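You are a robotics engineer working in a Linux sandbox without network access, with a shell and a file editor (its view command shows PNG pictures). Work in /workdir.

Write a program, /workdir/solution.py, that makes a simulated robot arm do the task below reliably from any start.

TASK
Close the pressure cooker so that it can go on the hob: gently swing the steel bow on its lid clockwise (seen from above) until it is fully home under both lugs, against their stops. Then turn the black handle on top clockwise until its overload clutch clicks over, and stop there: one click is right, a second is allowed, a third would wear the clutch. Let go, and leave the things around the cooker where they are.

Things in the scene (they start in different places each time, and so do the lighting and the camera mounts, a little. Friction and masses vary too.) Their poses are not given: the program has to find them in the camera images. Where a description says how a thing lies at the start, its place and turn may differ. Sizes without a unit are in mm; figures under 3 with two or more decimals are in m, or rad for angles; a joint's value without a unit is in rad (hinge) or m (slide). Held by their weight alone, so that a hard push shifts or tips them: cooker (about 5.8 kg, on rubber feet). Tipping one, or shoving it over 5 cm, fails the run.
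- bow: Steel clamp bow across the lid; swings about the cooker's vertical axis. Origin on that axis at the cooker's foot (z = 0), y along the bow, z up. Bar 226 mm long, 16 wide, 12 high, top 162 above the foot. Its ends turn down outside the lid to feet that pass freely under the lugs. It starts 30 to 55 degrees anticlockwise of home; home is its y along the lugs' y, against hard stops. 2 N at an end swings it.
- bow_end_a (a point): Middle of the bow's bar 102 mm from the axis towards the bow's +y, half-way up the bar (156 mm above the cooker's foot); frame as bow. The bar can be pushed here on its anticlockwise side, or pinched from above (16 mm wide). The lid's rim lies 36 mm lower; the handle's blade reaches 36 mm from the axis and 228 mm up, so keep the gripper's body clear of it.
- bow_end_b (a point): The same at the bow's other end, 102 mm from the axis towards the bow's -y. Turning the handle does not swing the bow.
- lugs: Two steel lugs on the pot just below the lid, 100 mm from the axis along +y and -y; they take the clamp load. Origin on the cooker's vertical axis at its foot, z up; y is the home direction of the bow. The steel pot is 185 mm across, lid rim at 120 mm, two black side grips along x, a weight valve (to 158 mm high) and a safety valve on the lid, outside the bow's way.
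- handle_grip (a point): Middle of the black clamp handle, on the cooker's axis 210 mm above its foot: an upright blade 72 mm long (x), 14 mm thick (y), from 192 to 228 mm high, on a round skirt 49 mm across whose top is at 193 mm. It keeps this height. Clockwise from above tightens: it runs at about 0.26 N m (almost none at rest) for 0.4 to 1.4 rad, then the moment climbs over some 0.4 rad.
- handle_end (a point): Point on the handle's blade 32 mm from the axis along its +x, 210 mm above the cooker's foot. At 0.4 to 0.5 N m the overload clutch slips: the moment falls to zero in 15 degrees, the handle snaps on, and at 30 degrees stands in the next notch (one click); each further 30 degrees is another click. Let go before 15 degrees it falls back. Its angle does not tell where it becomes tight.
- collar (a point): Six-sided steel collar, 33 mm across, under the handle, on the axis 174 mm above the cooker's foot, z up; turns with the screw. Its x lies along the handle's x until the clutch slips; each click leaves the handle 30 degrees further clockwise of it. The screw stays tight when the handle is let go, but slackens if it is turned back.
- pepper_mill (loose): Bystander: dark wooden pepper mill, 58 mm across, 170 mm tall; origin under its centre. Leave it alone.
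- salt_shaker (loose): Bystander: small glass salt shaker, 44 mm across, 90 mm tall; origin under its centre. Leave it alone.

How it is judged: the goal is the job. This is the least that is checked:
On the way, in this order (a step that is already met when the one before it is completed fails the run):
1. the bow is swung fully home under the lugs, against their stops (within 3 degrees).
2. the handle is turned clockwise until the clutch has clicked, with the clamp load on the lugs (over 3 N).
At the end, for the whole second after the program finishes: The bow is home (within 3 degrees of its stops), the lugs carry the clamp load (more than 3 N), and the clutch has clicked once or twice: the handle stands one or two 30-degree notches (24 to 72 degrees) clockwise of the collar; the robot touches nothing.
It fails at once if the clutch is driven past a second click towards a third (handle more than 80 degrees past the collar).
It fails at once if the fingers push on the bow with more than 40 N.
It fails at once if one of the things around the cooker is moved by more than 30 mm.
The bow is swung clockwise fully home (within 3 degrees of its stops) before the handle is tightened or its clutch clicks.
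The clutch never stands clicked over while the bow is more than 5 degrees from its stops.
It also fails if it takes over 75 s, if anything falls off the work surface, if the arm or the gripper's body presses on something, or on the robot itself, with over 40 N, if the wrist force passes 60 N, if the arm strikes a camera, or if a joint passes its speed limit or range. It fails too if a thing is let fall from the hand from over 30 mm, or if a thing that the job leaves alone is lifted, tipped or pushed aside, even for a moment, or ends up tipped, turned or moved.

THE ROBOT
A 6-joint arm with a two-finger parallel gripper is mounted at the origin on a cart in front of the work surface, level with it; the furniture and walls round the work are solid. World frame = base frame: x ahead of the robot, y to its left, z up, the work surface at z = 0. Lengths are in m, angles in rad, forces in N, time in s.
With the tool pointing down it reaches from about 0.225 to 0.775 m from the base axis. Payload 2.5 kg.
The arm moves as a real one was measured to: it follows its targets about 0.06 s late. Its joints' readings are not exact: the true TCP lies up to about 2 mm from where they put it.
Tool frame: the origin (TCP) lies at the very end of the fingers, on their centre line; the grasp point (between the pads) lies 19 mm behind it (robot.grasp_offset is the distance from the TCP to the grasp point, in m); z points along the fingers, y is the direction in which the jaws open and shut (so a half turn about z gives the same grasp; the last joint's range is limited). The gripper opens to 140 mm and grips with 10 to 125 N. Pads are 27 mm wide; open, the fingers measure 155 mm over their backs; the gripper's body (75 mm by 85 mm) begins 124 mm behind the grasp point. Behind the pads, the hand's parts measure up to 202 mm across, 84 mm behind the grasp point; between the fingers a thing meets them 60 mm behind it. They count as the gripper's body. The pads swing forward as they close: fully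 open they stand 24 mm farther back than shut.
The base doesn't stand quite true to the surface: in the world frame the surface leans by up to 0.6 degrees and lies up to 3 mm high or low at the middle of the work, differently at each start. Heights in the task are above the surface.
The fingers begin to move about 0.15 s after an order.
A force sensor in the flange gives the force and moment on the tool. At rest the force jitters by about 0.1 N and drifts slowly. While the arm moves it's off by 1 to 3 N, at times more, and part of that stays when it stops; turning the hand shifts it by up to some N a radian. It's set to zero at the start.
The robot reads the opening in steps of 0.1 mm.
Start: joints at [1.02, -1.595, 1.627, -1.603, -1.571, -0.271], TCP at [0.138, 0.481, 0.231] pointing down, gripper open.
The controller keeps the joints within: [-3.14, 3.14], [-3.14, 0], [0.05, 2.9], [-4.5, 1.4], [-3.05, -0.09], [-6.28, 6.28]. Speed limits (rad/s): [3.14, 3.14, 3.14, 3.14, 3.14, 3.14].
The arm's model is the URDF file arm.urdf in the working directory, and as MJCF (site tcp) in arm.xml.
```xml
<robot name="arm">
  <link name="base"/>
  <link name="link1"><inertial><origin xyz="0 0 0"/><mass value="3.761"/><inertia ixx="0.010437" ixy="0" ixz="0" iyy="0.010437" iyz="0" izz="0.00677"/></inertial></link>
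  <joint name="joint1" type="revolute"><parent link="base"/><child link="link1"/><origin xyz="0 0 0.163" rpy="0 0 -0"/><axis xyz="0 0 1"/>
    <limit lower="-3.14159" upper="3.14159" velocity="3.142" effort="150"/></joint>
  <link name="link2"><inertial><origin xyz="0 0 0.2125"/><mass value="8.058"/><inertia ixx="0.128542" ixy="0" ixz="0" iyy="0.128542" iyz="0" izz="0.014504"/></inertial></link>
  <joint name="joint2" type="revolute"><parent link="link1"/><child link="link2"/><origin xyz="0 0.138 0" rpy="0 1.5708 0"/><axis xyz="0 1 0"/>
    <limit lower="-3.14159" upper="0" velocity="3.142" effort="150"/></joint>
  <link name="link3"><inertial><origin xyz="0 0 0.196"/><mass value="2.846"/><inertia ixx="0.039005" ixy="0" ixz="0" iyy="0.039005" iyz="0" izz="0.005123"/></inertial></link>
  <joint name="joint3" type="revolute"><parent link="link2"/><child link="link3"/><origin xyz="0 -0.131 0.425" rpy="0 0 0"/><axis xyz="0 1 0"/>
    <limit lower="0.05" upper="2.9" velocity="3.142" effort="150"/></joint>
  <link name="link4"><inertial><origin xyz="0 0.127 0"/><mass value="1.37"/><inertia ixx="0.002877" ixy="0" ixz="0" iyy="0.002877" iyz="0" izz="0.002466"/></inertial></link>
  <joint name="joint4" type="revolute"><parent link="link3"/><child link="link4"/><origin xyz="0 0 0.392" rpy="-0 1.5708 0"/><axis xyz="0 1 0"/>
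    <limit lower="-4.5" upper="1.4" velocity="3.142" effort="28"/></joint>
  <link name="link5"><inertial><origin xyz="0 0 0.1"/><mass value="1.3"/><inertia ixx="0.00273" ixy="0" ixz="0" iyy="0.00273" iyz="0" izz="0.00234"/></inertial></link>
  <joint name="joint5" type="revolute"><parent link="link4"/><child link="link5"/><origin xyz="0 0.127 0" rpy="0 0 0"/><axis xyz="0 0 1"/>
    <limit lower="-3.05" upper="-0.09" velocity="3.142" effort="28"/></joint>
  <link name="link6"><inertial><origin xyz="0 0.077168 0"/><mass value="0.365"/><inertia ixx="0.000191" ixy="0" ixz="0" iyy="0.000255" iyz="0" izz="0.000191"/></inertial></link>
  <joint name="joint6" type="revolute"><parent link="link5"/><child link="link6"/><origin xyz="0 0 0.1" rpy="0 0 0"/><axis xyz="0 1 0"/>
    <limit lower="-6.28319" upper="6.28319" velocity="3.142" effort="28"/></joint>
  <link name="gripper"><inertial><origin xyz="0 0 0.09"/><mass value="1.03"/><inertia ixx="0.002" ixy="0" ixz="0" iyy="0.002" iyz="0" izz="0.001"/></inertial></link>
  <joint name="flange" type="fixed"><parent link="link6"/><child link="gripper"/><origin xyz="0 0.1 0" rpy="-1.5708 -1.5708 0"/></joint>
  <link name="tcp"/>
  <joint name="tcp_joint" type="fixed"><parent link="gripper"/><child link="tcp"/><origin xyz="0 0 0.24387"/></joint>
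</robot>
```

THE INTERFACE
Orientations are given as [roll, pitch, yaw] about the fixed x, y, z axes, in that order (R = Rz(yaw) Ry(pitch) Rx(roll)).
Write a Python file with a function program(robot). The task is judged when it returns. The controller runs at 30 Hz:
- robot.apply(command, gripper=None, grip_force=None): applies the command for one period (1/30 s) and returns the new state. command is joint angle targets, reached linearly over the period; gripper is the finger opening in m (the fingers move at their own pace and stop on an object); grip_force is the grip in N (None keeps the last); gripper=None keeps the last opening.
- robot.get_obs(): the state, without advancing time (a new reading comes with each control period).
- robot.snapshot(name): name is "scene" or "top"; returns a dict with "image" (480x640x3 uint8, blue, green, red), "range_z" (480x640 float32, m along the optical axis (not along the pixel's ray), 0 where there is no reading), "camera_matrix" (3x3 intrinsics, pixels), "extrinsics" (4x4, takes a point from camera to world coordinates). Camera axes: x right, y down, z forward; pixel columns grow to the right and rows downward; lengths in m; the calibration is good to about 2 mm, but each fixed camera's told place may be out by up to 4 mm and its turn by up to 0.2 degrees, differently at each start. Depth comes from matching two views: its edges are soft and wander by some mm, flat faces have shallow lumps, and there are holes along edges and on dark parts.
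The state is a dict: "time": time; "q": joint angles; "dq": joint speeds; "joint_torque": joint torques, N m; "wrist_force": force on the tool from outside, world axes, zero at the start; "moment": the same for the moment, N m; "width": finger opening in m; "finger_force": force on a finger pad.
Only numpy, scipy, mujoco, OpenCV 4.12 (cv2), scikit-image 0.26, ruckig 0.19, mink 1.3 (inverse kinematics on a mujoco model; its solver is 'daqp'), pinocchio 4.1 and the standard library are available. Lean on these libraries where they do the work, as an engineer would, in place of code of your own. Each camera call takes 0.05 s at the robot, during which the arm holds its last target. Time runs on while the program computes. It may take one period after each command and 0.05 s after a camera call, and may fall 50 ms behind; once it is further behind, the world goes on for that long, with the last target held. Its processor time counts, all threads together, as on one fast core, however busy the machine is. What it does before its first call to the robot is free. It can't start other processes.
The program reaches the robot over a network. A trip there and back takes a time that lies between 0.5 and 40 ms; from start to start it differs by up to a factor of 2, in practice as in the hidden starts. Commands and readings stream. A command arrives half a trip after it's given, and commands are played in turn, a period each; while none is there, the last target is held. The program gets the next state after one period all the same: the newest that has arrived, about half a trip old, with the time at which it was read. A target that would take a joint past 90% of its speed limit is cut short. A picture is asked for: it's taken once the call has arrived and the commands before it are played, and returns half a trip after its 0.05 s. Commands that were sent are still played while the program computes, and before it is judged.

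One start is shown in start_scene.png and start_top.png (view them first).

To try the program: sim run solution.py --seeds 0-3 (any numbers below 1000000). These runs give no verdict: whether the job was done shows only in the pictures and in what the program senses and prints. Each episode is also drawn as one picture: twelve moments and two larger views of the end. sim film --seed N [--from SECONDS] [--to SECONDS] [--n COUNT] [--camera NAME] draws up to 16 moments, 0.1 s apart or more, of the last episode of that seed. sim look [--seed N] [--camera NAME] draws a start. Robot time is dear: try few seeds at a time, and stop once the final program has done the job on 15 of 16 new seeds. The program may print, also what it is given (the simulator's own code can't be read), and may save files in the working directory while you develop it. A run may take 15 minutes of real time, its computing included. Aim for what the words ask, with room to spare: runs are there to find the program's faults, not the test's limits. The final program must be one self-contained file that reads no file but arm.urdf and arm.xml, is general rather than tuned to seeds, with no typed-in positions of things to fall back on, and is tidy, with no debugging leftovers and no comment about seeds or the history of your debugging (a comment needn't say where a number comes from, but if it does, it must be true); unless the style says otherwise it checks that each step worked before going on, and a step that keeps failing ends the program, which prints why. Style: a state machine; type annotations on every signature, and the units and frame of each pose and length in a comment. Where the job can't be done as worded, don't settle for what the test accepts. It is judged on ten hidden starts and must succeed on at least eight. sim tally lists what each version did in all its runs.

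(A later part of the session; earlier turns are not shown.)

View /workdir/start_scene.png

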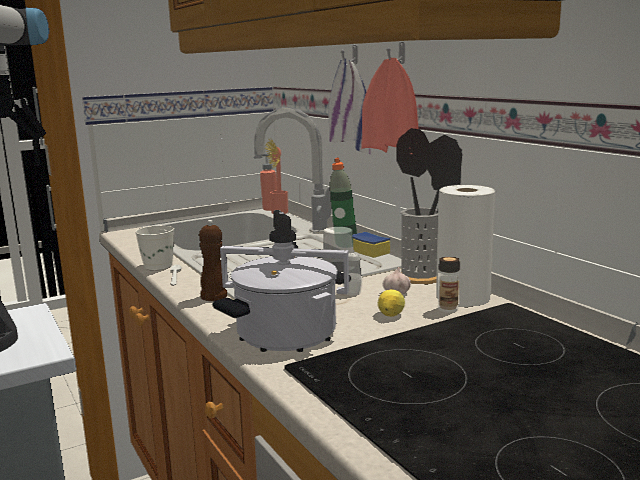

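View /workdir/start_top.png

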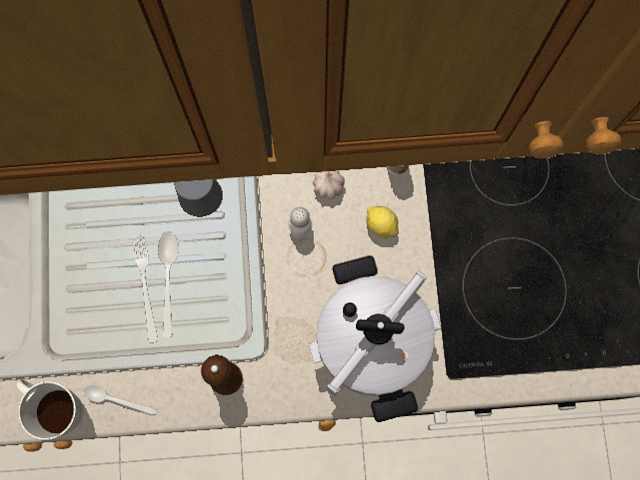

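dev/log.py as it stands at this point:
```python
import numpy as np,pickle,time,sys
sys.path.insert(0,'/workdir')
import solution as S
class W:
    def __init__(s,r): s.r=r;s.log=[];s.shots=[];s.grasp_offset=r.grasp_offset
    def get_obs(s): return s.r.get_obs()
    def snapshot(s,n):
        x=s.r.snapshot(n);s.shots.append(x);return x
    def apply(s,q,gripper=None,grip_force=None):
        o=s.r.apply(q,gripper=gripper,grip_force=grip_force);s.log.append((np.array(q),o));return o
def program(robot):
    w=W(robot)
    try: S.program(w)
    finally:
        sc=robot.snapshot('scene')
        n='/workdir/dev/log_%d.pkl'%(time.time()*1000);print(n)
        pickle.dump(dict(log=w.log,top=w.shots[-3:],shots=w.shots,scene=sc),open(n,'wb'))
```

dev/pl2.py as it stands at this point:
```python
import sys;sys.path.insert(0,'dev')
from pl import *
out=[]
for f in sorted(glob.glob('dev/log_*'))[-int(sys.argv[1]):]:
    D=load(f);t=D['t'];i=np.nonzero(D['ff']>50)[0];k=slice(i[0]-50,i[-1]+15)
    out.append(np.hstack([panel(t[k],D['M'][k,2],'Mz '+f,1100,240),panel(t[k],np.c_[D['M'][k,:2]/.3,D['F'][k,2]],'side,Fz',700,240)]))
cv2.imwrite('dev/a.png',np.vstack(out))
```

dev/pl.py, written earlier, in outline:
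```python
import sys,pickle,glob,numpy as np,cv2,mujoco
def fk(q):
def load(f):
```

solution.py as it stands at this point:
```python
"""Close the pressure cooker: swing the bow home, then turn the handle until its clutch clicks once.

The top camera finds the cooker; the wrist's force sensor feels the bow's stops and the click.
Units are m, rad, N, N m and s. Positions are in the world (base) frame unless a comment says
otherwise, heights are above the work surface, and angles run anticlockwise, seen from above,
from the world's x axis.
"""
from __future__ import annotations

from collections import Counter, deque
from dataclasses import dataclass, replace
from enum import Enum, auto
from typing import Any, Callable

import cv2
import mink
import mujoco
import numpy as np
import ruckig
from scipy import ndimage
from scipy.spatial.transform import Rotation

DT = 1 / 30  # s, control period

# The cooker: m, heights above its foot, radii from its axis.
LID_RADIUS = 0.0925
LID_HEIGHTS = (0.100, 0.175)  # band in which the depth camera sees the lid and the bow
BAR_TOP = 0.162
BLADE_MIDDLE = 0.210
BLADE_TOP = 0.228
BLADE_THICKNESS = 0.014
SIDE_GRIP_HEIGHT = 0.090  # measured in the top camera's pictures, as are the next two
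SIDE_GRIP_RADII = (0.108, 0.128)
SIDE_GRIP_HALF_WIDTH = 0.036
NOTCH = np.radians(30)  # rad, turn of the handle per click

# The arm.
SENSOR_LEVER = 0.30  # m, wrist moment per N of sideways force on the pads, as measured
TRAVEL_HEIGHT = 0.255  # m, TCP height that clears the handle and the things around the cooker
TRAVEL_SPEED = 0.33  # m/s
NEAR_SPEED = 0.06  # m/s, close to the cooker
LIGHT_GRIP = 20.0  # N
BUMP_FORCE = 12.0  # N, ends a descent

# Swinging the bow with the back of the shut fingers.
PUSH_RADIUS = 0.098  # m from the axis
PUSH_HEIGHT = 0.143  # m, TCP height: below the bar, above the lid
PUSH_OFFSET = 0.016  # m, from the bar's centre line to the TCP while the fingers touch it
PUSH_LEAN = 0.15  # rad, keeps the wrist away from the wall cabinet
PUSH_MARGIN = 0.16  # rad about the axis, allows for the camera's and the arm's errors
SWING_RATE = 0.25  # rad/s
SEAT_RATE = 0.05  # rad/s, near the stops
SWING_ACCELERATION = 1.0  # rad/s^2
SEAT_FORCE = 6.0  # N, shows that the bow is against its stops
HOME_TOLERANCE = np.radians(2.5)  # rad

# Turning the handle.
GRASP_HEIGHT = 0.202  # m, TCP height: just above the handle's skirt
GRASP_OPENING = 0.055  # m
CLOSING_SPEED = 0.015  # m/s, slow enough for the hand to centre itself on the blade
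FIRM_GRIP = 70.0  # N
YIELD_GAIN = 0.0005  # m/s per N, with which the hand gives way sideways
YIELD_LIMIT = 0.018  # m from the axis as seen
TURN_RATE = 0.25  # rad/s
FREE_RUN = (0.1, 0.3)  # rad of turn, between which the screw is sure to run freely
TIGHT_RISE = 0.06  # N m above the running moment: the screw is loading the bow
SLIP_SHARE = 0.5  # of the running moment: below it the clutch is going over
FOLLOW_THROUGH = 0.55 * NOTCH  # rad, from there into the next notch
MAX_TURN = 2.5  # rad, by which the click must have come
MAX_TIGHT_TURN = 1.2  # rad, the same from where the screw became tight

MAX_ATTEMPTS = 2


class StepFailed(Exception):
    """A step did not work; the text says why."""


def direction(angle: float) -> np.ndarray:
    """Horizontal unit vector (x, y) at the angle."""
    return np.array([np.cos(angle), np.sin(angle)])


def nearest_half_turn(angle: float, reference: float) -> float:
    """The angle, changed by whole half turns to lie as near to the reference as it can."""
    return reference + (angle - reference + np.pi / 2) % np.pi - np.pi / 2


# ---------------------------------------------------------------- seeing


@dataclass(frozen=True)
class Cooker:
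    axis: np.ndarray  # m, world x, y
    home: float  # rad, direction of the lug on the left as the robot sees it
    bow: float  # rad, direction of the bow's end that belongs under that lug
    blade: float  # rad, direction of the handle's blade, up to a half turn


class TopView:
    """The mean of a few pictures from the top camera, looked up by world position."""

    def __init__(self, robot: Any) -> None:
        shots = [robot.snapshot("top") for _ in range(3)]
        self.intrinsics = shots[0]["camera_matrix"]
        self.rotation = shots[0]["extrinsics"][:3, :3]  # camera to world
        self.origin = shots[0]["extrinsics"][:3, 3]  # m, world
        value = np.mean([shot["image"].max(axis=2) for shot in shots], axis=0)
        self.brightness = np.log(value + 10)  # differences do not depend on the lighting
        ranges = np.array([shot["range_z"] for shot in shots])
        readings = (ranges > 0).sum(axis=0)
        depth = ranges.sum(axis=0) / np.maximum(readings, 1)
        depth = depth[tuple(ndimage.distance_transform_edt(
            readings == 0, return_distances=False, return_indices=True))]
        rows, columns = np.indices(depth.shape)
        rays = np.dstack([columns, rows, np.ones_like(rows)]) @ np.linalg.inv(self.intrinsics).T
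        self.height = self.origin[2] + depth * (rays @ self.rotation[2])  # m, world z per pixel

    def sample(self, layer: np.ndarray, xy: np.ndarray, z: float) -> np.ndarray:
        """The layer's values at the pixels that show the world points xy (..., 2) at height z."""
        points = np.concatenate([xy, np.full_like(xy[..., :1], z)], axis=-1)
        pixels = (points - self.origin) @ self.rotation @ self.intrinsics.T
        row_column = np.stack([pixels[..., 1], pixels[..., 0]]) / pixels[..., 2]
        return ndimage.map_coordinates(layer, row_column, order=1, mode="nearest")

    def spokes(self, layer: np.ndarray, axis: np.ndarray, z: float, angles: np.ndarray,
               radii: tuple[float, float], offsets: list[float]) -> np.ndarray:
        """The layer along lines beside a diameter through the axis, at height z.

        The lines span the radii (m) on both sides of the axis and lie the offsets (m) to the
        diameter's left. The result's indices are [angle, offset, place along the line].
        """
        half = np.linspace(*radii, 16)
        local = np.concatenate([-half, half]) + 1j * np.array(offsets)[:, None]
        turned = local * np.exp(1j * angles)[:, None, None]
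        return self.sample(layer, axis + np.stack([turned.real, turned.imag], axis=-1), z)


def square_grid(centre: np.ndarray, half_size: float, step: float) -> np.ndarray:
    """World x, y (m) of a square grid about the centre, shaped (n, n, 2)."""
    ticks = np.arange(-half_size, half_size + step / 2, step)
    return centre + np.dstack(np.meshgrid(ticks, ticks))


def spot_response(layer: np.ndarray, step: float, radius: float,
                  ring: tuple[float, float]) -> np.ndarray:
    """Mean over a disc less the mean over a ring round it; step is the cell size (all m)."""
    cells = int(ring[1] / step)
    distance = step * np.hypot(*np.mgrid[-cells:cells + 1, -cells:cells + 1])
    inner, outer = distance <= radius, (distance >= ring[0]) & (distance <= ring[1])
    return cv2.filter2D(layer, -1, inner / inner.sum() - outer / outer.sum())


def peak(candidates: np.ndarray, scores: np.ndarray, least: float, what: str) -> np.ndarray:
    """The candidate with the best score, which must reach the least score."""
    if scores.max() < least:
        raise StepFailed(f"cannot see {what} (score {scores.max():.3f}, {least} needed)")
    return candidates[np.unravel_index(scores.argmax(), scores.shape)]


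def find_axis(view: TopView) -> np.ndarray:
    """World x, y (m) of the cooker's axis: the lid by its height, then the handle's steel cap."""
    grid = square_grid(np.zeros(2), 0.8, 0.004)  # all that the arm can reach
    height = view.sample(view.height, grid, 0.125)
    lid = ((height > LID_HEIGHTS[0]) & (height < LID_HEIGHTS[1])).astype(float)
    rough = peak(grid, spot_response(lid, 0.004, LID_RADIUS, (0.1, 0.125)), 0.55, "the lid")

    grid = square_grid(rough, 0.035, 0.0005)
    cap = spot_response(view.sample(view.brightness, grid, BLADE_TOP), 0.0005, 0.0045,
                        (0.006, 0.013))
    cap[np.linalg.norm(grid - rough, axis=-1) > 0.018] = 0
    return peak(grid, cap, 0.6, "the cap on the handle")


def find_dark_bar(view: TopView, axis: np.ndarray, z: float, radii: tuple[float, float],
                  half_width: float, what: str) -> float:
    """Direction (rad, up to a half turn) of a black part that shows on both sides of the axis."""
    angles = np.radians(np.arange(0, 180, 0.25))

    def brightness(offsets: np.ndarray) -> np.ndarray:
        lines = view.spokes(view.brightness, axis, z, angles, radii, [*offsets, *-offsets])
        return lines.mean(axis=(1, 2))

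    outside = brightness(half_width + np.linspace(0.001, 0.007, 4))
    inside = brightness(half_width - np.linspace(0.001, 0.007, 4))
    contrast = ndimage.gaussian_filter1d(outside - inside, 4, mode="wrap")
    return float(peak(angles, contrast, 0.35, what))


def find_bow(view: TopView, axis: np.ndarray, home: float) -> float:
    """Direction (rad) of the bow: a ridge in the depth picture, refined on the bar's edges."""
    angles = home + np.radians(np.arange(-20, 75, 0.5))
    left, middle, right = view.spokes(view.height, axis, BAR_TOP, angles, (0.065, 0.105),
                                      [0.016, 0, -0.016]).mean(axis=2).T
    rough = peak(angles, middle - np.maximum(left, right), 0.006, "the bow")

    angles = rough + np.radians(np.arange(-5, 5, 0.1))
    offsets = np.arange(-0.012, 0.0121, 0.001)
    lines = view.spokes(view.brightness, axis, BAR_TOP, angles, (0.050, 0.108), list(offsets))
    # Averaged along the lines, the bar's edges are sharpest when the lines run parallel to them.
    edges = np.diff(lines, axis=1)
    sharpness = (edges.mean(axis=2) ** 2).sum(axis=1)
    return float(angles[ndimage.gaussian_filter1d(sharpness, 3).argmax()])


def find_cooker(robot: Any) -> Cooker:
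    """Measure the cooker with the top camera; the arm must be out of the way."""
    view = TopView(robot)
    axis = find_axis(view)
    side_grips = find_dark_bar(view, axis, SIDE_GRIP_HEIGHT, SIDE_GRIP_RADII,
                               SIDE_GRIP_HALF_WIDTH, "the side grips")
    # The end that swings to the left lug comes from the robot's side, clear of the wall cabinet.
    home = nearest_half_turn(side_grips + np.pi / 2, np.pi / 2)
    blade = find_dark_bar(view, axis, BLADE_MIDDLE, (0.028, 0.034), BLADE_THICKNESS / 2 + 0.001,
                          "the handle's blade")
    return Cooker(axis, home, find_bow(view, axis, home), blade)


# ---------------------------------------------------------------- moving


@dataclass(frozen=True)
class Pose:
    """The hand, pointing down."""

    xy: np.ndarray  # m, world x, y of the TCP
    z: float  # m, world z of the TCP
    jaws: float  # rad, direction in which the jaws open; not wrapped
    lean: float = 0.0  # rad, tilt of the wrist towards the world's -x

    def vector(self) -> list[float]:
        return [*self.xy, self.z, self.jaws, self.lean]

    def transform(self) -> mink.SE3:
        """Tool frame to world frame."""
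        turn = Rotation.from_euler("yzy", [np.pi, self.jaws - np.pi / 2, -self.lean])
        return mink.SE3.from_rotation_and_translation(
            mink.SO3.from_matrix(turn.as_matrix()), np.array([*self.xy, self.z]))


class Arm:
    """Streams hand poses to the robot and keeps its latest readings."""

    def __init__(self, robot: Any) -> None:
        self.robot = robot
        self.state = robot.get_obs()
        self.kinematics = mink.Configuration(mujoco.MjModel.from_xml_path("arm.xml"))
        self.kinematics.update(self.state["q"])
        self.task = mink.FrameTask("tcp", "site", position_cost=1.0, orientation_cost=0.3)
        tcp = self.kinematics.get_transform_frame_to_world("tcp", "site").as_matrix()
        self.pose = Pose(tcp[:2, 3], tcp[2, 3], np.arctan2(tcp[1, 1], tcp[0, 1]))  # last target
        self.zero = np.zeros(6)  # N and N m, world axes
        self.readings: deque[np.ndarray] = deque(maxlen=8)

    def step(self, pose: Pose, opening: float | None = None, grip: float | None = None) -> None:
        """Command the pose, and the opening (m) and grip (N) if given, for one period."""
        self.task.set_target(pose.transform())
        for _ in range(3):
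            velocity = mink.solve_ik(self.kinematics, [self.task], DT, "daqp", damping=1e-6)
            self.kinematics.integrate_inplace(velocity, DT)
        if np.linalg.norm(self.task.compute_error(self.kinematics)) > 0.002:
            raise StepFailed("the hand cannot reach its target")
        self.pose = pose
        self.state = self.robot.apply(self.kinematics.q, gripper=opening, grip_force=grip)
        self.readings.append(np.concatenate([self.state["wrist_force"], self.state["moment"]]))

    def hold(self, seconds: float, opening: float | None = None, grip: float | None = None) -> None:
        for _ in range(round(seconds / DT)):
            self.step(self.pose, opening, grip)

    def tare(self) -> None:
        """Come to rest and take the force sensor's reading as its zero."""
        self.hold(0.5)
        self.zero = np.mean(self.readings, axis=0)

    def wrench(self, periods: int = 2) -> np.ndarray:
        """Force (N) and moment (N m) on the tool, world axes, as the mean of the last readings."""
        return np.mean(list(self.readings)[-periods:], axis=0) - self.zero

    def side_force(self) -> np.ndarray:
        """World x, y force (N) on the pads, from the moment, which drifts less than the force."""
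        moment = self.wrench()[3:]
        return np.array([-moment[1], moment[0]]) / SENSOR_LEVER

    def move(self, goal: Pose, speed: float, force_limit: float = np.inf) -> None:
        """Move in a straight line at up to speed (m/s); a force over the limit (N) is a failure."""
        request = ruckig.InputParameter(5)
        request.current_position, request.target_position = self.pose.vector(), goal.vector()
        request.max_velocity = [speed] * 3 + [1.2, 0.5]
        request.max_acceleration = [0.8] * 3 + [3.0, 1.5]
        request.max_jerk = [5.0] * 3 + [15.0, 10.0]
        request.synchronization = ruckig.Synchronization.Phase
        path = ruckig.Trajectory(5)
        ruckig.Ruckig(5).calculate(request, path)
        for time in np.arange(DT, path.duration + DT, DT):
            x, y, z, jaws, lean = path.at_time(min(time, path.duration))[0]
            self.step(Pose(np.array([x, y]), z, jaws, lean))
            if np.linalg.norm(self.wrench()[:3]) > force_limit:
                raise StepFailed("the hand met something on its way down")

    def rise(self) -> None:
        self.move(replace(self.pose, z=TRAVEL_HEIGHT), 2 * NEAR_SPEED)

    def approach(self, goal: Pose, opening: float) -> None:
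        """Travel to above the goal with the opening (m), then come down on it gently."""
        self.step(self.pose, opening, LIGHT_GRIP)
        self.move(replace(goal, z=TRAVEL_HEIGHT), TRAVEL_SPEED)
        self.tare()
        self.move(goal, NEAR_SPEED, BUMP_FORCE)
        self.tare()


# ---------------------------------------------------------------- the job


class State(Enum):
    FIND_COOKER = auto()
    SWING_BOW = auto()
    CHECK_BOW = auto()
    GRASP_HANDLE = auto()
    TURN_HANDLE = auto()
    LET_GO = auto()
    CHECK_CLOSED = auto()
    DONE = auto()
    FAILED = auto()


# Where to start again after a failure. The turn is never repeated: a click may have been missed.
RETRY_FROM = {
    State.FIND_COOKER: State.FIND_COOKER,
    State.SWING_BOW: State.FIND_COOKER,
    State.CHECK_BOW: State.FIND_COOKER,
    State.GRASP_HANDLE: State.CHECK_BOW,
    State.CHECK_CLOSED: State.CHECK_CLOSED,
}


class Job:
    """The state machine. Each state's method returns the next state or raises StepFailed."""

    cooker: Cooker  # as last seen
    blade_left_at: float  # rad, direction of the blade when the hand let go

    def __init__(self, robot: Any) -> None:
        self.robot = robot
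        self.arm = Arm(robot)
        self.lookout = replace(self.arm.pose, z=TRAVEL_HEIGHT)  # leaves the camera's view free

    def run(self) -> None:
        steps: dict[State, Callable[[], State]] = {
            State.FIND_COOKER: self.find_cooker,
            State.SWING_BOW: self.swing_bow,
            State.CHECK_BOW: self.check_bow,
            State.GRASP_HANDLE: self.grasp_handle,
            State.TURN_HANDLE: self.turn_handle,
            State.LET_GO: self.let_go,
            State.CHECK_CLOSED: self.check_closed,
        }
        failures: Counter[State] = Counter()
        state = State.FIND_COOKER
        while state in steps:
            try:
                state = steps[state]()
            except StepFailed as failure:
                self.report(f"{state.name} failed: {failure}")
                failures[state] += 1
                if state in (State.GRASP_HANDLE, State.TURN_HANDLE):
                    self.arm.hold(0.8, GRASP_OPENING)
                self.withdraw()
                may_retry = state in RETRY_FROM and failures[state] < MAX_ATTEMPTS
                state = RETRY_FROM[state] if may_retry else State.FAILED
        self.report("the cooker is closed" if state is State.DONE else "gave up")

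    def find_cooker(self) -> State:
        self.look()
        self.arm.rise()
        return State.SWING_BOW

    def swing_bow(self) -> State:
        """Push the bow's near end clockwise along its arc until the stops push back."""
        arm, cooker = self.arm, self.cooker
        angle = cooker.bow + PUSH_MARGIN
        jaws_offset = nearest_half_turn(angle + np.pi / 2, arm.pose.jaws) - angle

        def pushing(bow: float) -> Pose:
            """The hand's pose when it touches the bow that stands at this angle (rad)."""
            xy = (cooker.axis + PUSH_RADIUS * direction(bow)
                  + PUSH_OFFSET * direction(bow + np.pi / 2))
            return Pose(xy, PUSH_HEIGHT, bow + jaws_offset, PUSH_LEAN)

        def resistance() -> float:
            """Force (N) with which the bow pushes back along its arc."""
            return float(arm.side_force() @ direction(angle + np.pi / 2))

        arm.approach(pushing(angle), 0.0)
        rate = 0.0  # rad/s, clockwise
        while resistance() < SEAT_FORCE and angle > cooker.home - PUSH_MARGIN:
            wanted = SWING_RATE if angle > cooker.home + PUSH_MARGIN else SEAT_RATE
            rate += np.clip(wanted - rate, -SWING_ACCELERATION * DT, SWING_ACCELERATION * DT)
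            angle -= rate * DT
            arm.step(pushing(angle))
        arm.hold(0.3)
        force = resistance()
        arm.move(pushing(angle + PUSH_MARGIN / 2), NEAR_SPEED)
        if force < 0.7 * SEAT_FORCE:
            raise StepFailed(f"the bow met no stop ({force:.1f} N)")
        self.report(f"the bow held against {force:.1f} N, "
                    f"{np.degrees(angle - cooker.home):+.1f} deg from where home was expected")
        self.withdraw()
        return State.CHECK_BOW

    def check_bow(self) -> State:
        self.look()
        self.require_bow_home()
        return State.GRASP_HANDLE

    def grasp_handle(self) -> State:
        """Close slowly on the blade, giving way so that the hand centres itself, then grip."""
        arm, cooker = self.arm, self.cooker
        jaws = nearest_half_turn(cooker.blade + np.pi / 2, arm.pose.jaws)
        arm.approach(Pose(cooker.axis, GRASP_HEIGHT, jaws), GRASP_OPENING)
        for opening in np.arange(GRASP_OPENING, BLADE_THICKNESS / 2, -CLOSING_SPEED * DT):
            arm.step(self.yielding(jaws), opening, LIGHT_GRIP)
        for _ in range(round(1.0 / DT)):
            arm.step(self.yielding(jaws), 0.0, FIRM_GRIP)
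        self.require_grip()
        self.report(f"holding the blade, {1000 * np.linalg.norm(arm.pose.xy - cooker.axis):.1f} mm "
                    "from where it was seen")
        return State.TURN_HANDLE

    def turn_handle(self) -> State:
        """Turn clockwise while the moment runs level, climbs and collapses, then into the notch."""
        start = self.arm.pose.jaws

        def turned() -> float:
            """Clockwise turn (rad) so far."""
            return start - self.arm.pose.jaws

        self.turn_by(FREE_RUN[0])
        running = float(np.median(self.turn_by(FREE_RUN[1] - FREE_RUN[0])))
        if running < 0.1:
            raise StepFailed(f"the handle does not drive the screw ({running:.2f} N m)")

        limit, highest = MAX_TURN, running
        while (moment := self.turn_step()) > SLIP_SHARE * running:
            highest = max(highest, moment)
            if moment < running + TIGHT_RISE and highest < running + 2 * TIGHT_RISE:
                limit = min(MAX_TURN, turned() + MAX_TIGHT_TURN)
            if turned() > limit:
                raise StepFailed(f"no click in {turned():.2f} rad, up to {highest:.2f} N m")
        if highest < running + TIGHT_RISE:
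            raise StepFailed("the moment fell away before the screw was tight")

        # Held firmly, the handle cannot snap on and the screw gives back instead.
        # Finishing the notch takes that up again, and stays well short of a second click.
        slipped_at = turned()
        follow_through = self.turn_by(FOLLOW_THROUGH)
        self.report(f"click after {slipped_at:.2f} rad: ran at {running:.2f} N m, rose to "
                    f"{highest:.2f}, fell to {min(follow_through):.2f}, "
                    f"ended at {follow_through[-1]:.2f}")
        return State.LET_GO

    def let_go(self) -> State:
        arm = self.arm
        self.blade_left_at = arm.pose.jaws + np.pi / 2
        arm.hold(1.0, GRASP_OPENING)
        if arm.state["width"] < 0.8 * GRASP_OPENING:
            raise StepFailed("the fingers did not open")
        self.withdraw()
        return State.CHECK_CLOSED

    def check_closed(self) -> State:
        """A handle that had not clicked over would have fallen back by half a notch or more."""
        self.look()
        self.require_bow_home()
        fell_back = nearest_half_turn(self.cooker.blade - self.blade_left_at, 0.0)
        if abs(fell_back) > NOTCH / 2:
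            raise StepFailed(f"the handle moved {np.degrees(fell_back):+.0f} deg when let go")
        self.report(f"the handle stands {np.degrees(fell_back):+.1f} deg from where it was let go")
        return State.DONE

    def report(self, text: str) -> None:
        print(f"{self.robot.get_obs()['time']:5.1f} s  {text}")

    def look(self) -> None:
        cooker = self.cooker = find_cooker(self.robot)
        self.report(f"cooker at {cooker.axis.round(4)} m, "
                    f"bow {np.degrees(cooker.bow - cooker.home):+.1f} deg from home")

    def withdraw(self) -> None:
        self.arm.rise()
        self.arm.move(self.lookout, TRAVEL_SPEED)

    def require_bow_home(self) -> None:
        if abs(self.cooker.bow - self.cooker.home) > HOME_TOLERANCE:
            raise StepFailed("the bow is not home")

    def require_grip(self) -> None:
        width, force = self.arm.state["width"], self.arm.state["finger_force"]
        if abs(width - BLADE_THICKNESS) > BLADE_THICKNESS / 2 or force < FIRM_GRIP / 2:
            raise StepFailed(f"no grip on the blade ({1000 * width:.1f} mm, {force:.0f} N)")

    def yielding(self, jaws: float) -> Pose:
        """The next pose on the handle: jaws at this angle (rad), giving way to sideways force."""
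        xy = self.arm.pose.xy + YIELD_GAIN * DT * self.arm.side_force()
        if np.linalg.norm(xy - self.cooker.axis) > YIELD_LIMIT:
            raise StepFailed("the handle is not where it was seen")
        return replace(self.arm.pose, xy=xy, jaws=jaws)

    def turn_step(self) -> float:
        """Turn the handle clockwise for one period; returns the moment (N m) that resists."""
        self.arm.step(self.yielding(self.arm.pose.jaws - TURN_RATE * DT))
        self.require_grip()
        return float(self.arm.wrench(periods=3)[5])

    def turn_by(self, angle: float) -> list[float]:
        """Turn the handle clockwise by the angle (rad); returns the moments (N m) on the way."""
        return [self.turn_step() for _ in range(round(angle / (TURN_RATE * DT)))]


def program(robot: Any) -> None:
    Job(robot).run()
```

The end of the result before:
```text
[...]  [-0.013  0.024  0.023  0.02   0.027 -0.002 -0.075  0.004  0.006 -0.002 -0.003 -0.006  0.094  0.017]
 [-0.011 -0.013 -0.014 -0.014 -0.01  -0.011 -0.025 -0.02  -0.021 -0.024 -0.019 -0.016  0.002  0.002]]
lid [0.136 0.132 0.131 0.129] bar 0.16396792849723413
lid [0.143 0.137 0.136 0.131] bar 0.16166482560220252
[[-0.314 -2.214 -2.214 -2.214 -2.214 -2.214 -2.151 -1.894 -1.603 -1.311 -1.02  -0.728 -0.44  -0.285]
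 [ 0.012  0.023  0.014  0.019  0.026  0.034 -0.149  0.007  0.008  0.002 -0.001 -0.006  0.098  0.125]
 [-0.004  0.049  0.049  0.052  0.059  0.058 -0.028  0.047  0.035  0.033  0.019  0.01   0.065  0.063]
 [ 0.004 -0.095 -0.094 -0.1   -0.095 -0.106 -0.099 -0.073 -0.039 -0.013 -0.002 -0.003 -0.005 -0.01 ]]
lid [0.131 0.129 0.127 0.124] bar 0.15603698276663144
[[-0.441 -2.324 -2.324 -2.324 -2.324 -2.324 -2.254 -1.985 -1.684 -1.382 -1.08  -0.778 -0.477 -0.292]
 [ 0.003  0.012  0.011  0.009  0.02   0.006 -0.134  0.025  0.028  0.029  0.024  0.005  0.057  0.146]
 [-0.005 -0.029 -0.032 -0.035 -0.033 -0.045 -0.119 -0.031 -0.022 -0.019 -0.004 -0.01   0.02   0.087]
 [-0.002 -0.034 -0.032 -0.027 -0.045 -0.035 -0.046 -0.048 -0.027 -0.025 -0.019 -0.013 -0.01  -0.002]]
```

```bash
cd /workdir; python3 - <<'E'
s=open('solution.py').read()
def r(a,b):
    global s
    assert s.count(a)==1,a
    s=s.replace(a,b)
r("PUSH_RADIUS = 0.098  # m from the axis","PUSH_RADIUS = 0.084  # m from the axis: inside the bow's wider end, on which a finger can catch")
r("PUSH_HEIGHT = 0.143","PUSH_HEIGHT = 0.146")
r("PUSH_MARGIN = 0.16","PUSH_MARGIN = 0.18")
r("SEAT_RATE = 0.05","SEAT_RATE = 0.06")
r("SEAT_FORCE = 6.0","SEAT_FORCE = 7.0")
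a=s.index("GRASP_OPENING =");b=s.index("MAX_ATTEMPTS =")
s=s[:a]+'''GRASP_OPENING = 0.050  # m
CLOSING_SPEED = 0.012  # m/s
CLOSING_FORCE = 5.0  # N sideways, at which closing waits for the hand to centre itself
CLOSING_TIME = 10.0  # s at most
FIRM_GRIP = 45.0  # N
YIELD_GAIN = 0.0005  # m/s per N, with which the hand gives way sideways
YIELD_LIMIT = 0.018  # m from the axis as seen
TURN_RATE = 0.22  # rad/s
FREE_RUN = (0.1, 0.3)  # rad of turn, between which the screw is sure to run freely
TIGHT_RISE = 0.06  # N m above the running moment: the screw is loading the bow
SLIP_SHARE = 0.55  # of the running moment: below it the clutch is going over
FOLLOW_THROUGH = (0.2 * NOTCH, 0.55 * NOTCH)  # rad, least and most from there into the notch
RETIGHTENED = 0.37  # N m, just under the lowest moment at which the clutch slips
MAX_TURN = 2.6  # rad, by which the click must have come
MAX_TIGHT_TURN = 1.2  # rad, the same from where the screw became tight

'''+s[b:]
r("from scipy import ndimage","from numpy.polynomial import Polynomial\nfrom scipy import ndimage")
r('''    def move(self, goal: Pose, speed: float, force_limit: float = np.inf) -> None:
        """Move in a straight line at up to speed (m/s); a force over the limit (N) is a failure."""
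''','''    def twist(self, periods: int) -> float:
        """Mean moment (N m) about the vertical, less the drift that learn_twist_drift found."""
        drift = self.twist_drift(self.state["q"][5])
        return float(self.wrench(periods)[5] + self.zero[5] - drift)

    def learn_twist_drift(self, goal: Pose) -> None:
        """Turn the free hand to the goal, noting how the sensor's zero follows the last joint."""
        states = self.move(goal, NEAR_SPEED)
        self.twist_drift = Polynomial.fit([state["q"][5] for state in states],
                                          [state["moment"][2] for state in states], 5)

    def move(self, goal: Pose, speed: float, force_limit: float = np.inf) -> list[dict[str, Any]]:
        """Move in a straight line at up to speed (m/s) and return the robot's states on the way.

        A force over the limit (N) is a failure.
        """
''')
r('''        for time in np.arange(DT''','''        states = []
        for time in np.arange(DT''')
r('''jaws, lean))
''','''jaws, lean))
            states.append(self.state)
''')
r('''on its way down")
''','''on its way down")
        return states
''')
r("        self.readings: deque","        self.twist_drift = Polynomial([0.0])  # N m against the last joint's angle\n        self.readings: deque")
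r('''    def approach(self, goal: Pose, opening: float) -> None:
        """Travel to above the goal with the opening (m), then come down on it gently."""
''','''    def hover(self, goal: Pose, opening: float) -> None:
        """Travel to above the goal while the fingers go to the opening (m)."""
''')
r('''TRAVEL_SPEED)
        self.tare()
''','''TRAVEL_SPEED)

    def descend(self, goal: Pose) -> None:
        """Come down gently to the goal, and zero the force sensor there."""
        self.tare()
''')
r("        arm.approach(pushing(angle), 0.0)\n","        arm.hover(pushing(angle), 0.0)\n        arm.descend(pushing(angle))\n")
a=s.index("        arm.approach(Pose(cooker.axis");b=s.index("        for _ in range(round(1.0 / DT)):")
s=s[:a]+'''        grasp = Pose(cooker.axis, GRASP_HEIGHT, jaws)
        arm.hover(replace(grasp, jaws=jaws - MAX_TURN), GRASP_OPENING)
        arm.learn_twist_drift(replace(grasp, z=TRAVEL_HEIGHT))
        arm.descend(grasp)

        opening, deadline = GRASP_OPENING, arm.state["time"] + CLOSING_TIME
        while opening > 0.7 * BLADE_THICKNESS:
            if arm.state["time"] > deadline:
                raise StepFailed("the hand does not centre itself on the blade")
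            freedom = max(0.0, 1 - np.linalg.norm(arm.side_force()) / CLOSING_FORCE)
            opening -= freedom * CLOSING_SPEED * DT
            arm.step(self.yielding(jaws), opening, LIGHT_GRIP)
'''+s[b:]
a=s.index("        start = self.arm.pose.jaws");b=s.index("        return State.LET_GO")
s=s[:a]+'''        arm = self.arm
        start = arm.pose.jaws

        def turned() -> float:
            """Clockwise turn (rad) so far."""
            return start - arm.pose.jaws

        self.turn_by(FREE_RUN[0])
        running = float(np.median(self.turn_by(FREE_RUN[1] - FREE_RUN[0])))
        if running < 0.1:
            raise StepFailed(f"the handle does not drive the screw ({running:.2f} N m)")

        last_loose, highest = turned(), running
        while self.turn_step() > SLIP_SHARE * running:
            highest = max(highest, arm.twist(periods=8))
            if highest < running + TIGHT_RISE:
                last_loose = turned()
            if turned() > min(MAX_TURN, last_loose + MAX_TIGHT_TURN):
                raise StepFailed(f"no click in {turned():.2f} rad, up to {highest:.2f} N m")
        if highest < running + TIGHT_RISE:
            raise StepFailed("the moment fell away before the screw was tight")

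        # Held firmly, the handle cannot snap on, and the screw gives back a little instead.
        # Turning on in the new notch takes that up again, short of a second click.
        slipped_at = turned()
        moments = self.turn_by(FOLLOW_THROUGH[0])
        while arm.twist(periods=5) < RETIGHTENED and turned() < slipped_at + FOLLOW_THROUGH[1]:
            moments.append(self.turn_step())
        self.report(f"click after {slipped_at:.2f} rad: ran at {running:.2f} N m, rose to "
                    f"{highest:.2f}, fell to {min(moments):.2f}, and stood at {moments[-1]:.2f} "
                    f"{turned() - slipped_at:.2f} rad later")
'''+s[b:]
r("return float(self.arm.wrench(periods=3)[5])","return self.arm.twist(periods=3)")
open('solution.py','w').write(s)
E
sim run dev/log.py --seeds 0-2;  python3 dev/pl2.py 3
```

View /workdir/dev/a.png

```text
seed 0: ran (47.77 s, 0.62 s of it while the program computed)
  peaks (forces smoothed over 0.04 s; joint_speed as a share of its limit): {'wrist_N': 13.45, 'joint_speed': 0.58}
  printed:
      0.4 s  cooker at [ 0.5085 -0.216 ] m, bow +51.3 deg from home
     13.9 s  the bow held against 10.5 N, +0.3 deg from where home was expected
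     17.9 s  cooker at [ 0.5085 -0.216 ] m, bow +0.1 deg from home
     31.5 s  holding the blade, 4.0 mm from where it was seen
     41.5 s  click after 2.05 rad: ran at 0.25 N m, rose to 0.45, fell to -0.14, and stood at 0.38 0.14 rad later
     46.4 s  cooker at [ 0.5085 -0.216 ] m, bow -0.1 deg from home
     46.4 s  the handle stands +3.4 deg from where it was let go
     46.4 s  the cooker is closed
    /workdir/dev/log_1799216863483.pkl
seed 1: ran (44.71 s, 0.42 s of it while the program computed)
  peaks (forces smoothed over 0.04 s; joint_speed as a share of its limit): {'wrist_N': 9.88, 'joint_speed': 0.6}
  printed:
      0.3 s  cooker at [ 0.51   -0.2415] m, bow +30.6 deg from home
     13.0 s  the bow held against 9.9 N, -1.7 deg from where home was expected
     17.2 s  cooker at [ 0.51   -0.2415] m, bow -0.1 deg from home
     30.4 s  holding the blade, 2.8 mm from where it was seen
     38.3 s  click after 1.58 rad: ran at 0.26 N m, rose to 0.47, fell to -0.13, and stood at 0.41 0.16 rad later
     43.3 s  cooker at [ 0.51   -0.2415] m, bow -0.1 deg from home
     43.3 s  the handle stands +2.8 deg from where it was let go
     43.3 s  the cooker is closed
    /workdir/dev/log_1799216859581.pkl
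seed 2: ran (44.96 s, 0.72 s of it while the program computed)
  peaks (forces smoothed over 0.04 s; joint_speed as a share of its limit): {'wrist_N': 11.93, 'joint_speed': 0.51}
  printed:
      0.4 s  cooker at [ 0.568  -0.2615] m, bow +44.7 deg from home
     13.5 s  the bow held against 10.3 N, +0.5 deg from where home was expected
     17.6 s  cooker at [ 0.568  -0.2615] m, bow -0.1 deg from home
     31.0 s  holding the blade, 3.0 mm from where it was seen
     38.4 s  click after 1.53 rad: ran at 0.26 N m, rose to 0.57, fell to -0.06, and stood at 0.42 0.10 rad later
     43.6 s  cooker at [ 0.5685 -0.2615] m, bow -0.0 deg from home
     43.6 s  the handle stands +4.3 deg from where it was let go
     43.6 s  the cooker is closed
    /workdir/dev/log_1799216860191.pkl
seed 0 drawn, picture: /workdir/pics/film_13_0.png
seed 1 drawn, picture: /workdir/pics/film_13_1.png
seed 2 drawn, picture: /workdir/pics/film_13_2.png
3 run
Traceback (most recent call last):
  File "/workdir/dev/pl2.py", line 5, in <module>
    D=load(f);t=D['t'];i=np.nonzero(D['ff']>50)[0];k=slice(i[0]-50,i[-1]+15)
                                                           ~^^^
IndexError: index 0 is out of bounds for axis 0 with size 0
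```

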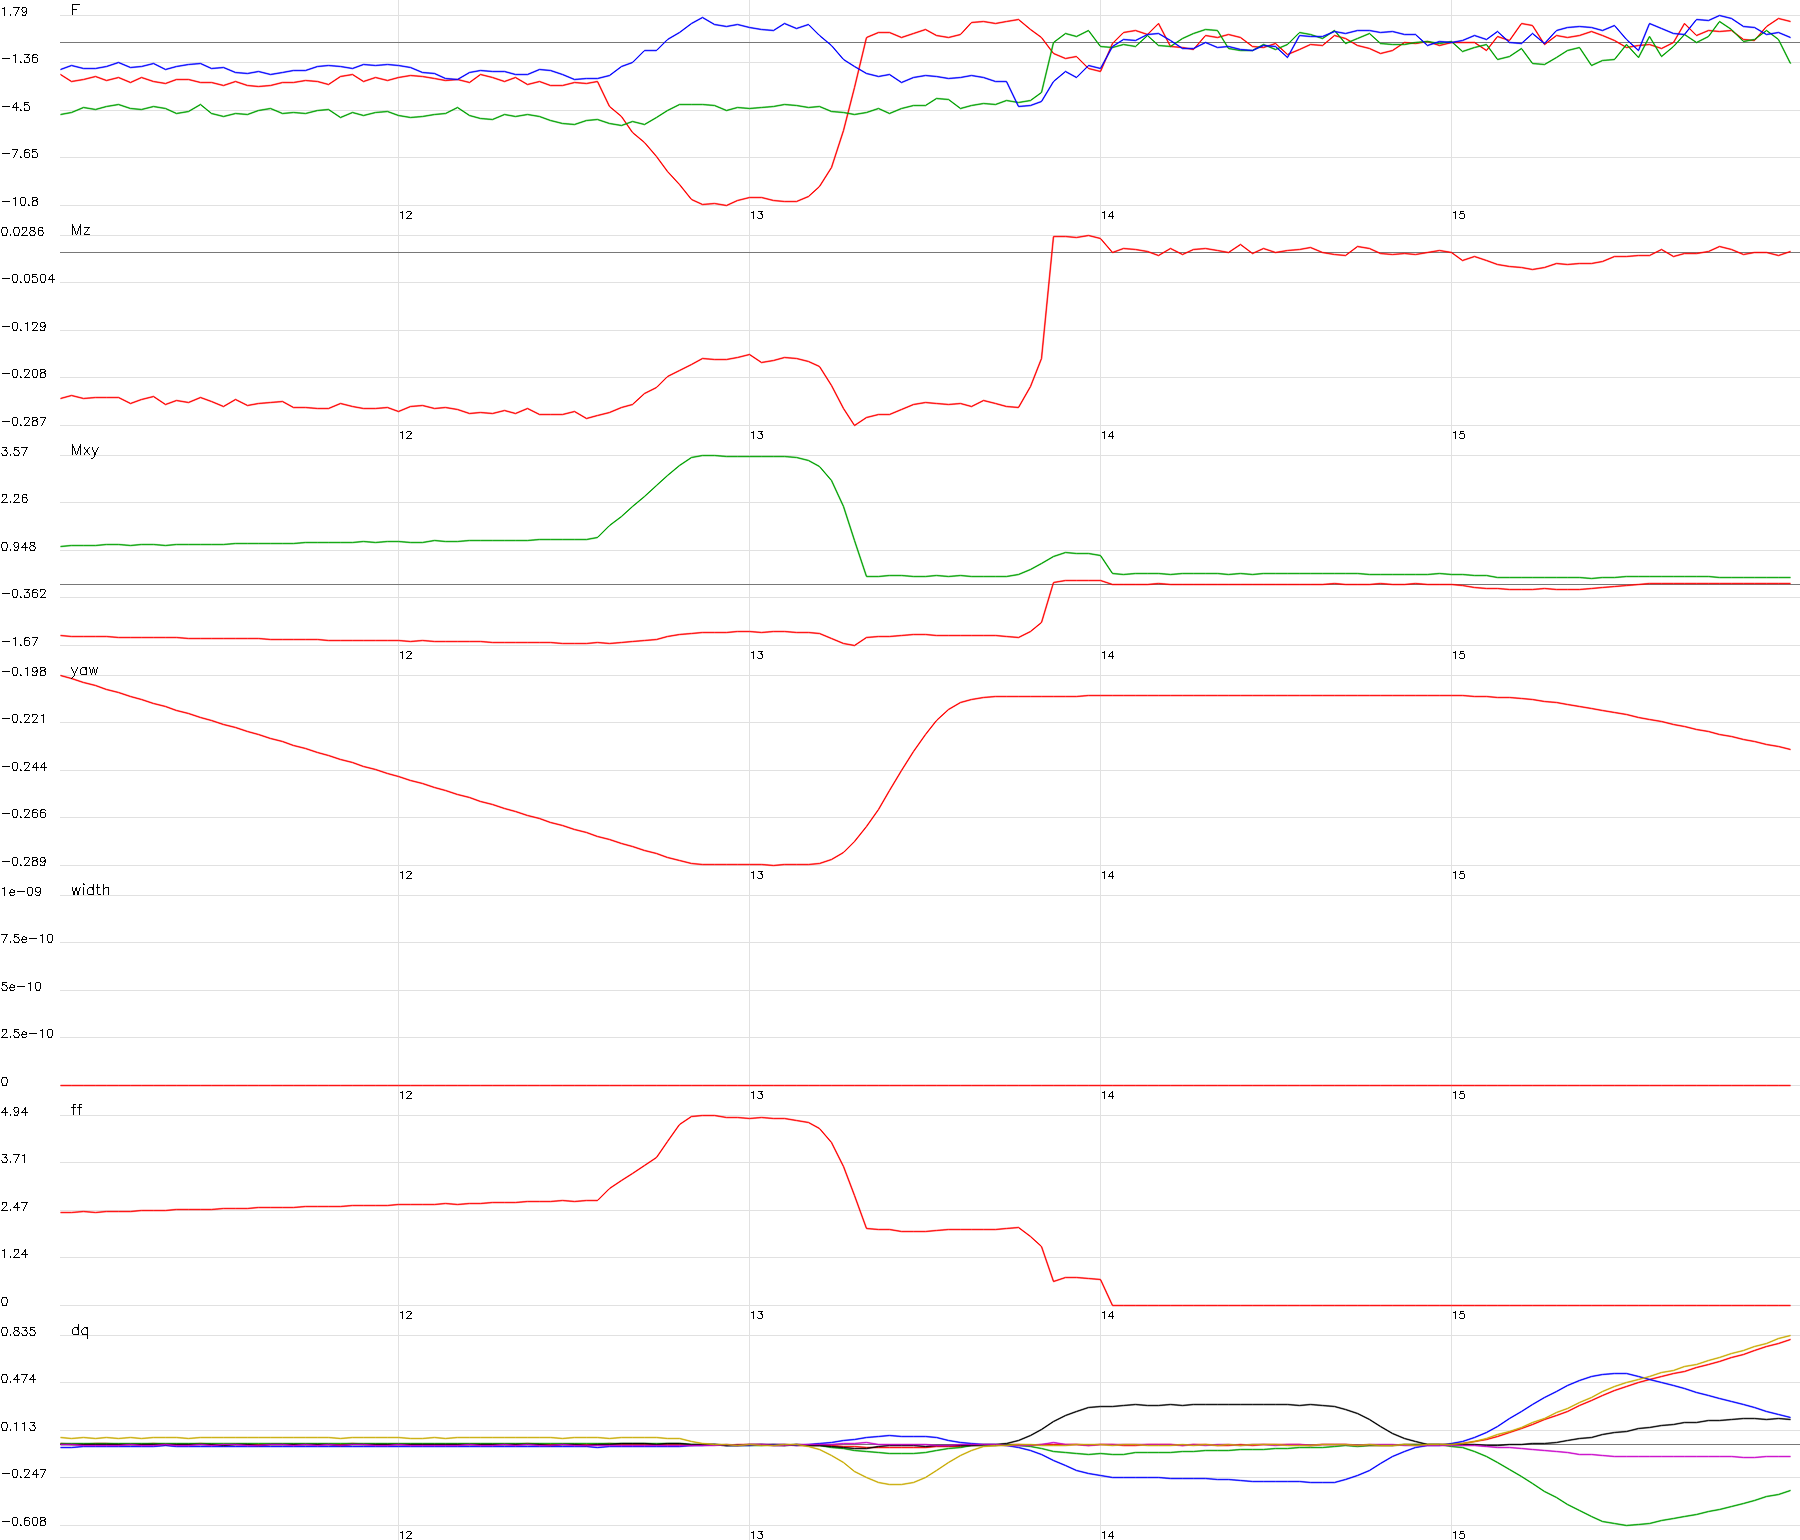

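```bash
cd /workdir; cat > dev/pl2.py <<'E'
import sys;sys.path.insert(0,'dev')
from pl import *
out=[]
for f in sorted(glob.glob('dev/log_*'))[-int(sys.argv[1]):]:
    D=load(f);t=D['t'];i=np.nonzero(D['ff']>35)[0]
    if not len(i):continue
    k=slice(i[0]-90,i[-1]+15);b=(t>4)&(t<17)
    out.append(np.hstack([panel(t[k],D['M'][k,2],'Mz '+f,900,240),panel(t[k],np.c_[D['M'][k,:2]/.3,D['F'][k,2]],'side,Fz',500,240),panel(t[b],D['M'][b,:2]/.3,'bow',500,240)]))
cv2.imwrite('dev/a.png',np.vstack(out))
E
python3 dev/pl2.py 3; sim film --seed 2 --from 6 --to 40 --n 12
```

View /workdir/dev/a.png

View /workdir/pics/film_13_2.png

```text
picture: /workdir/pics/part_0_2.png
```

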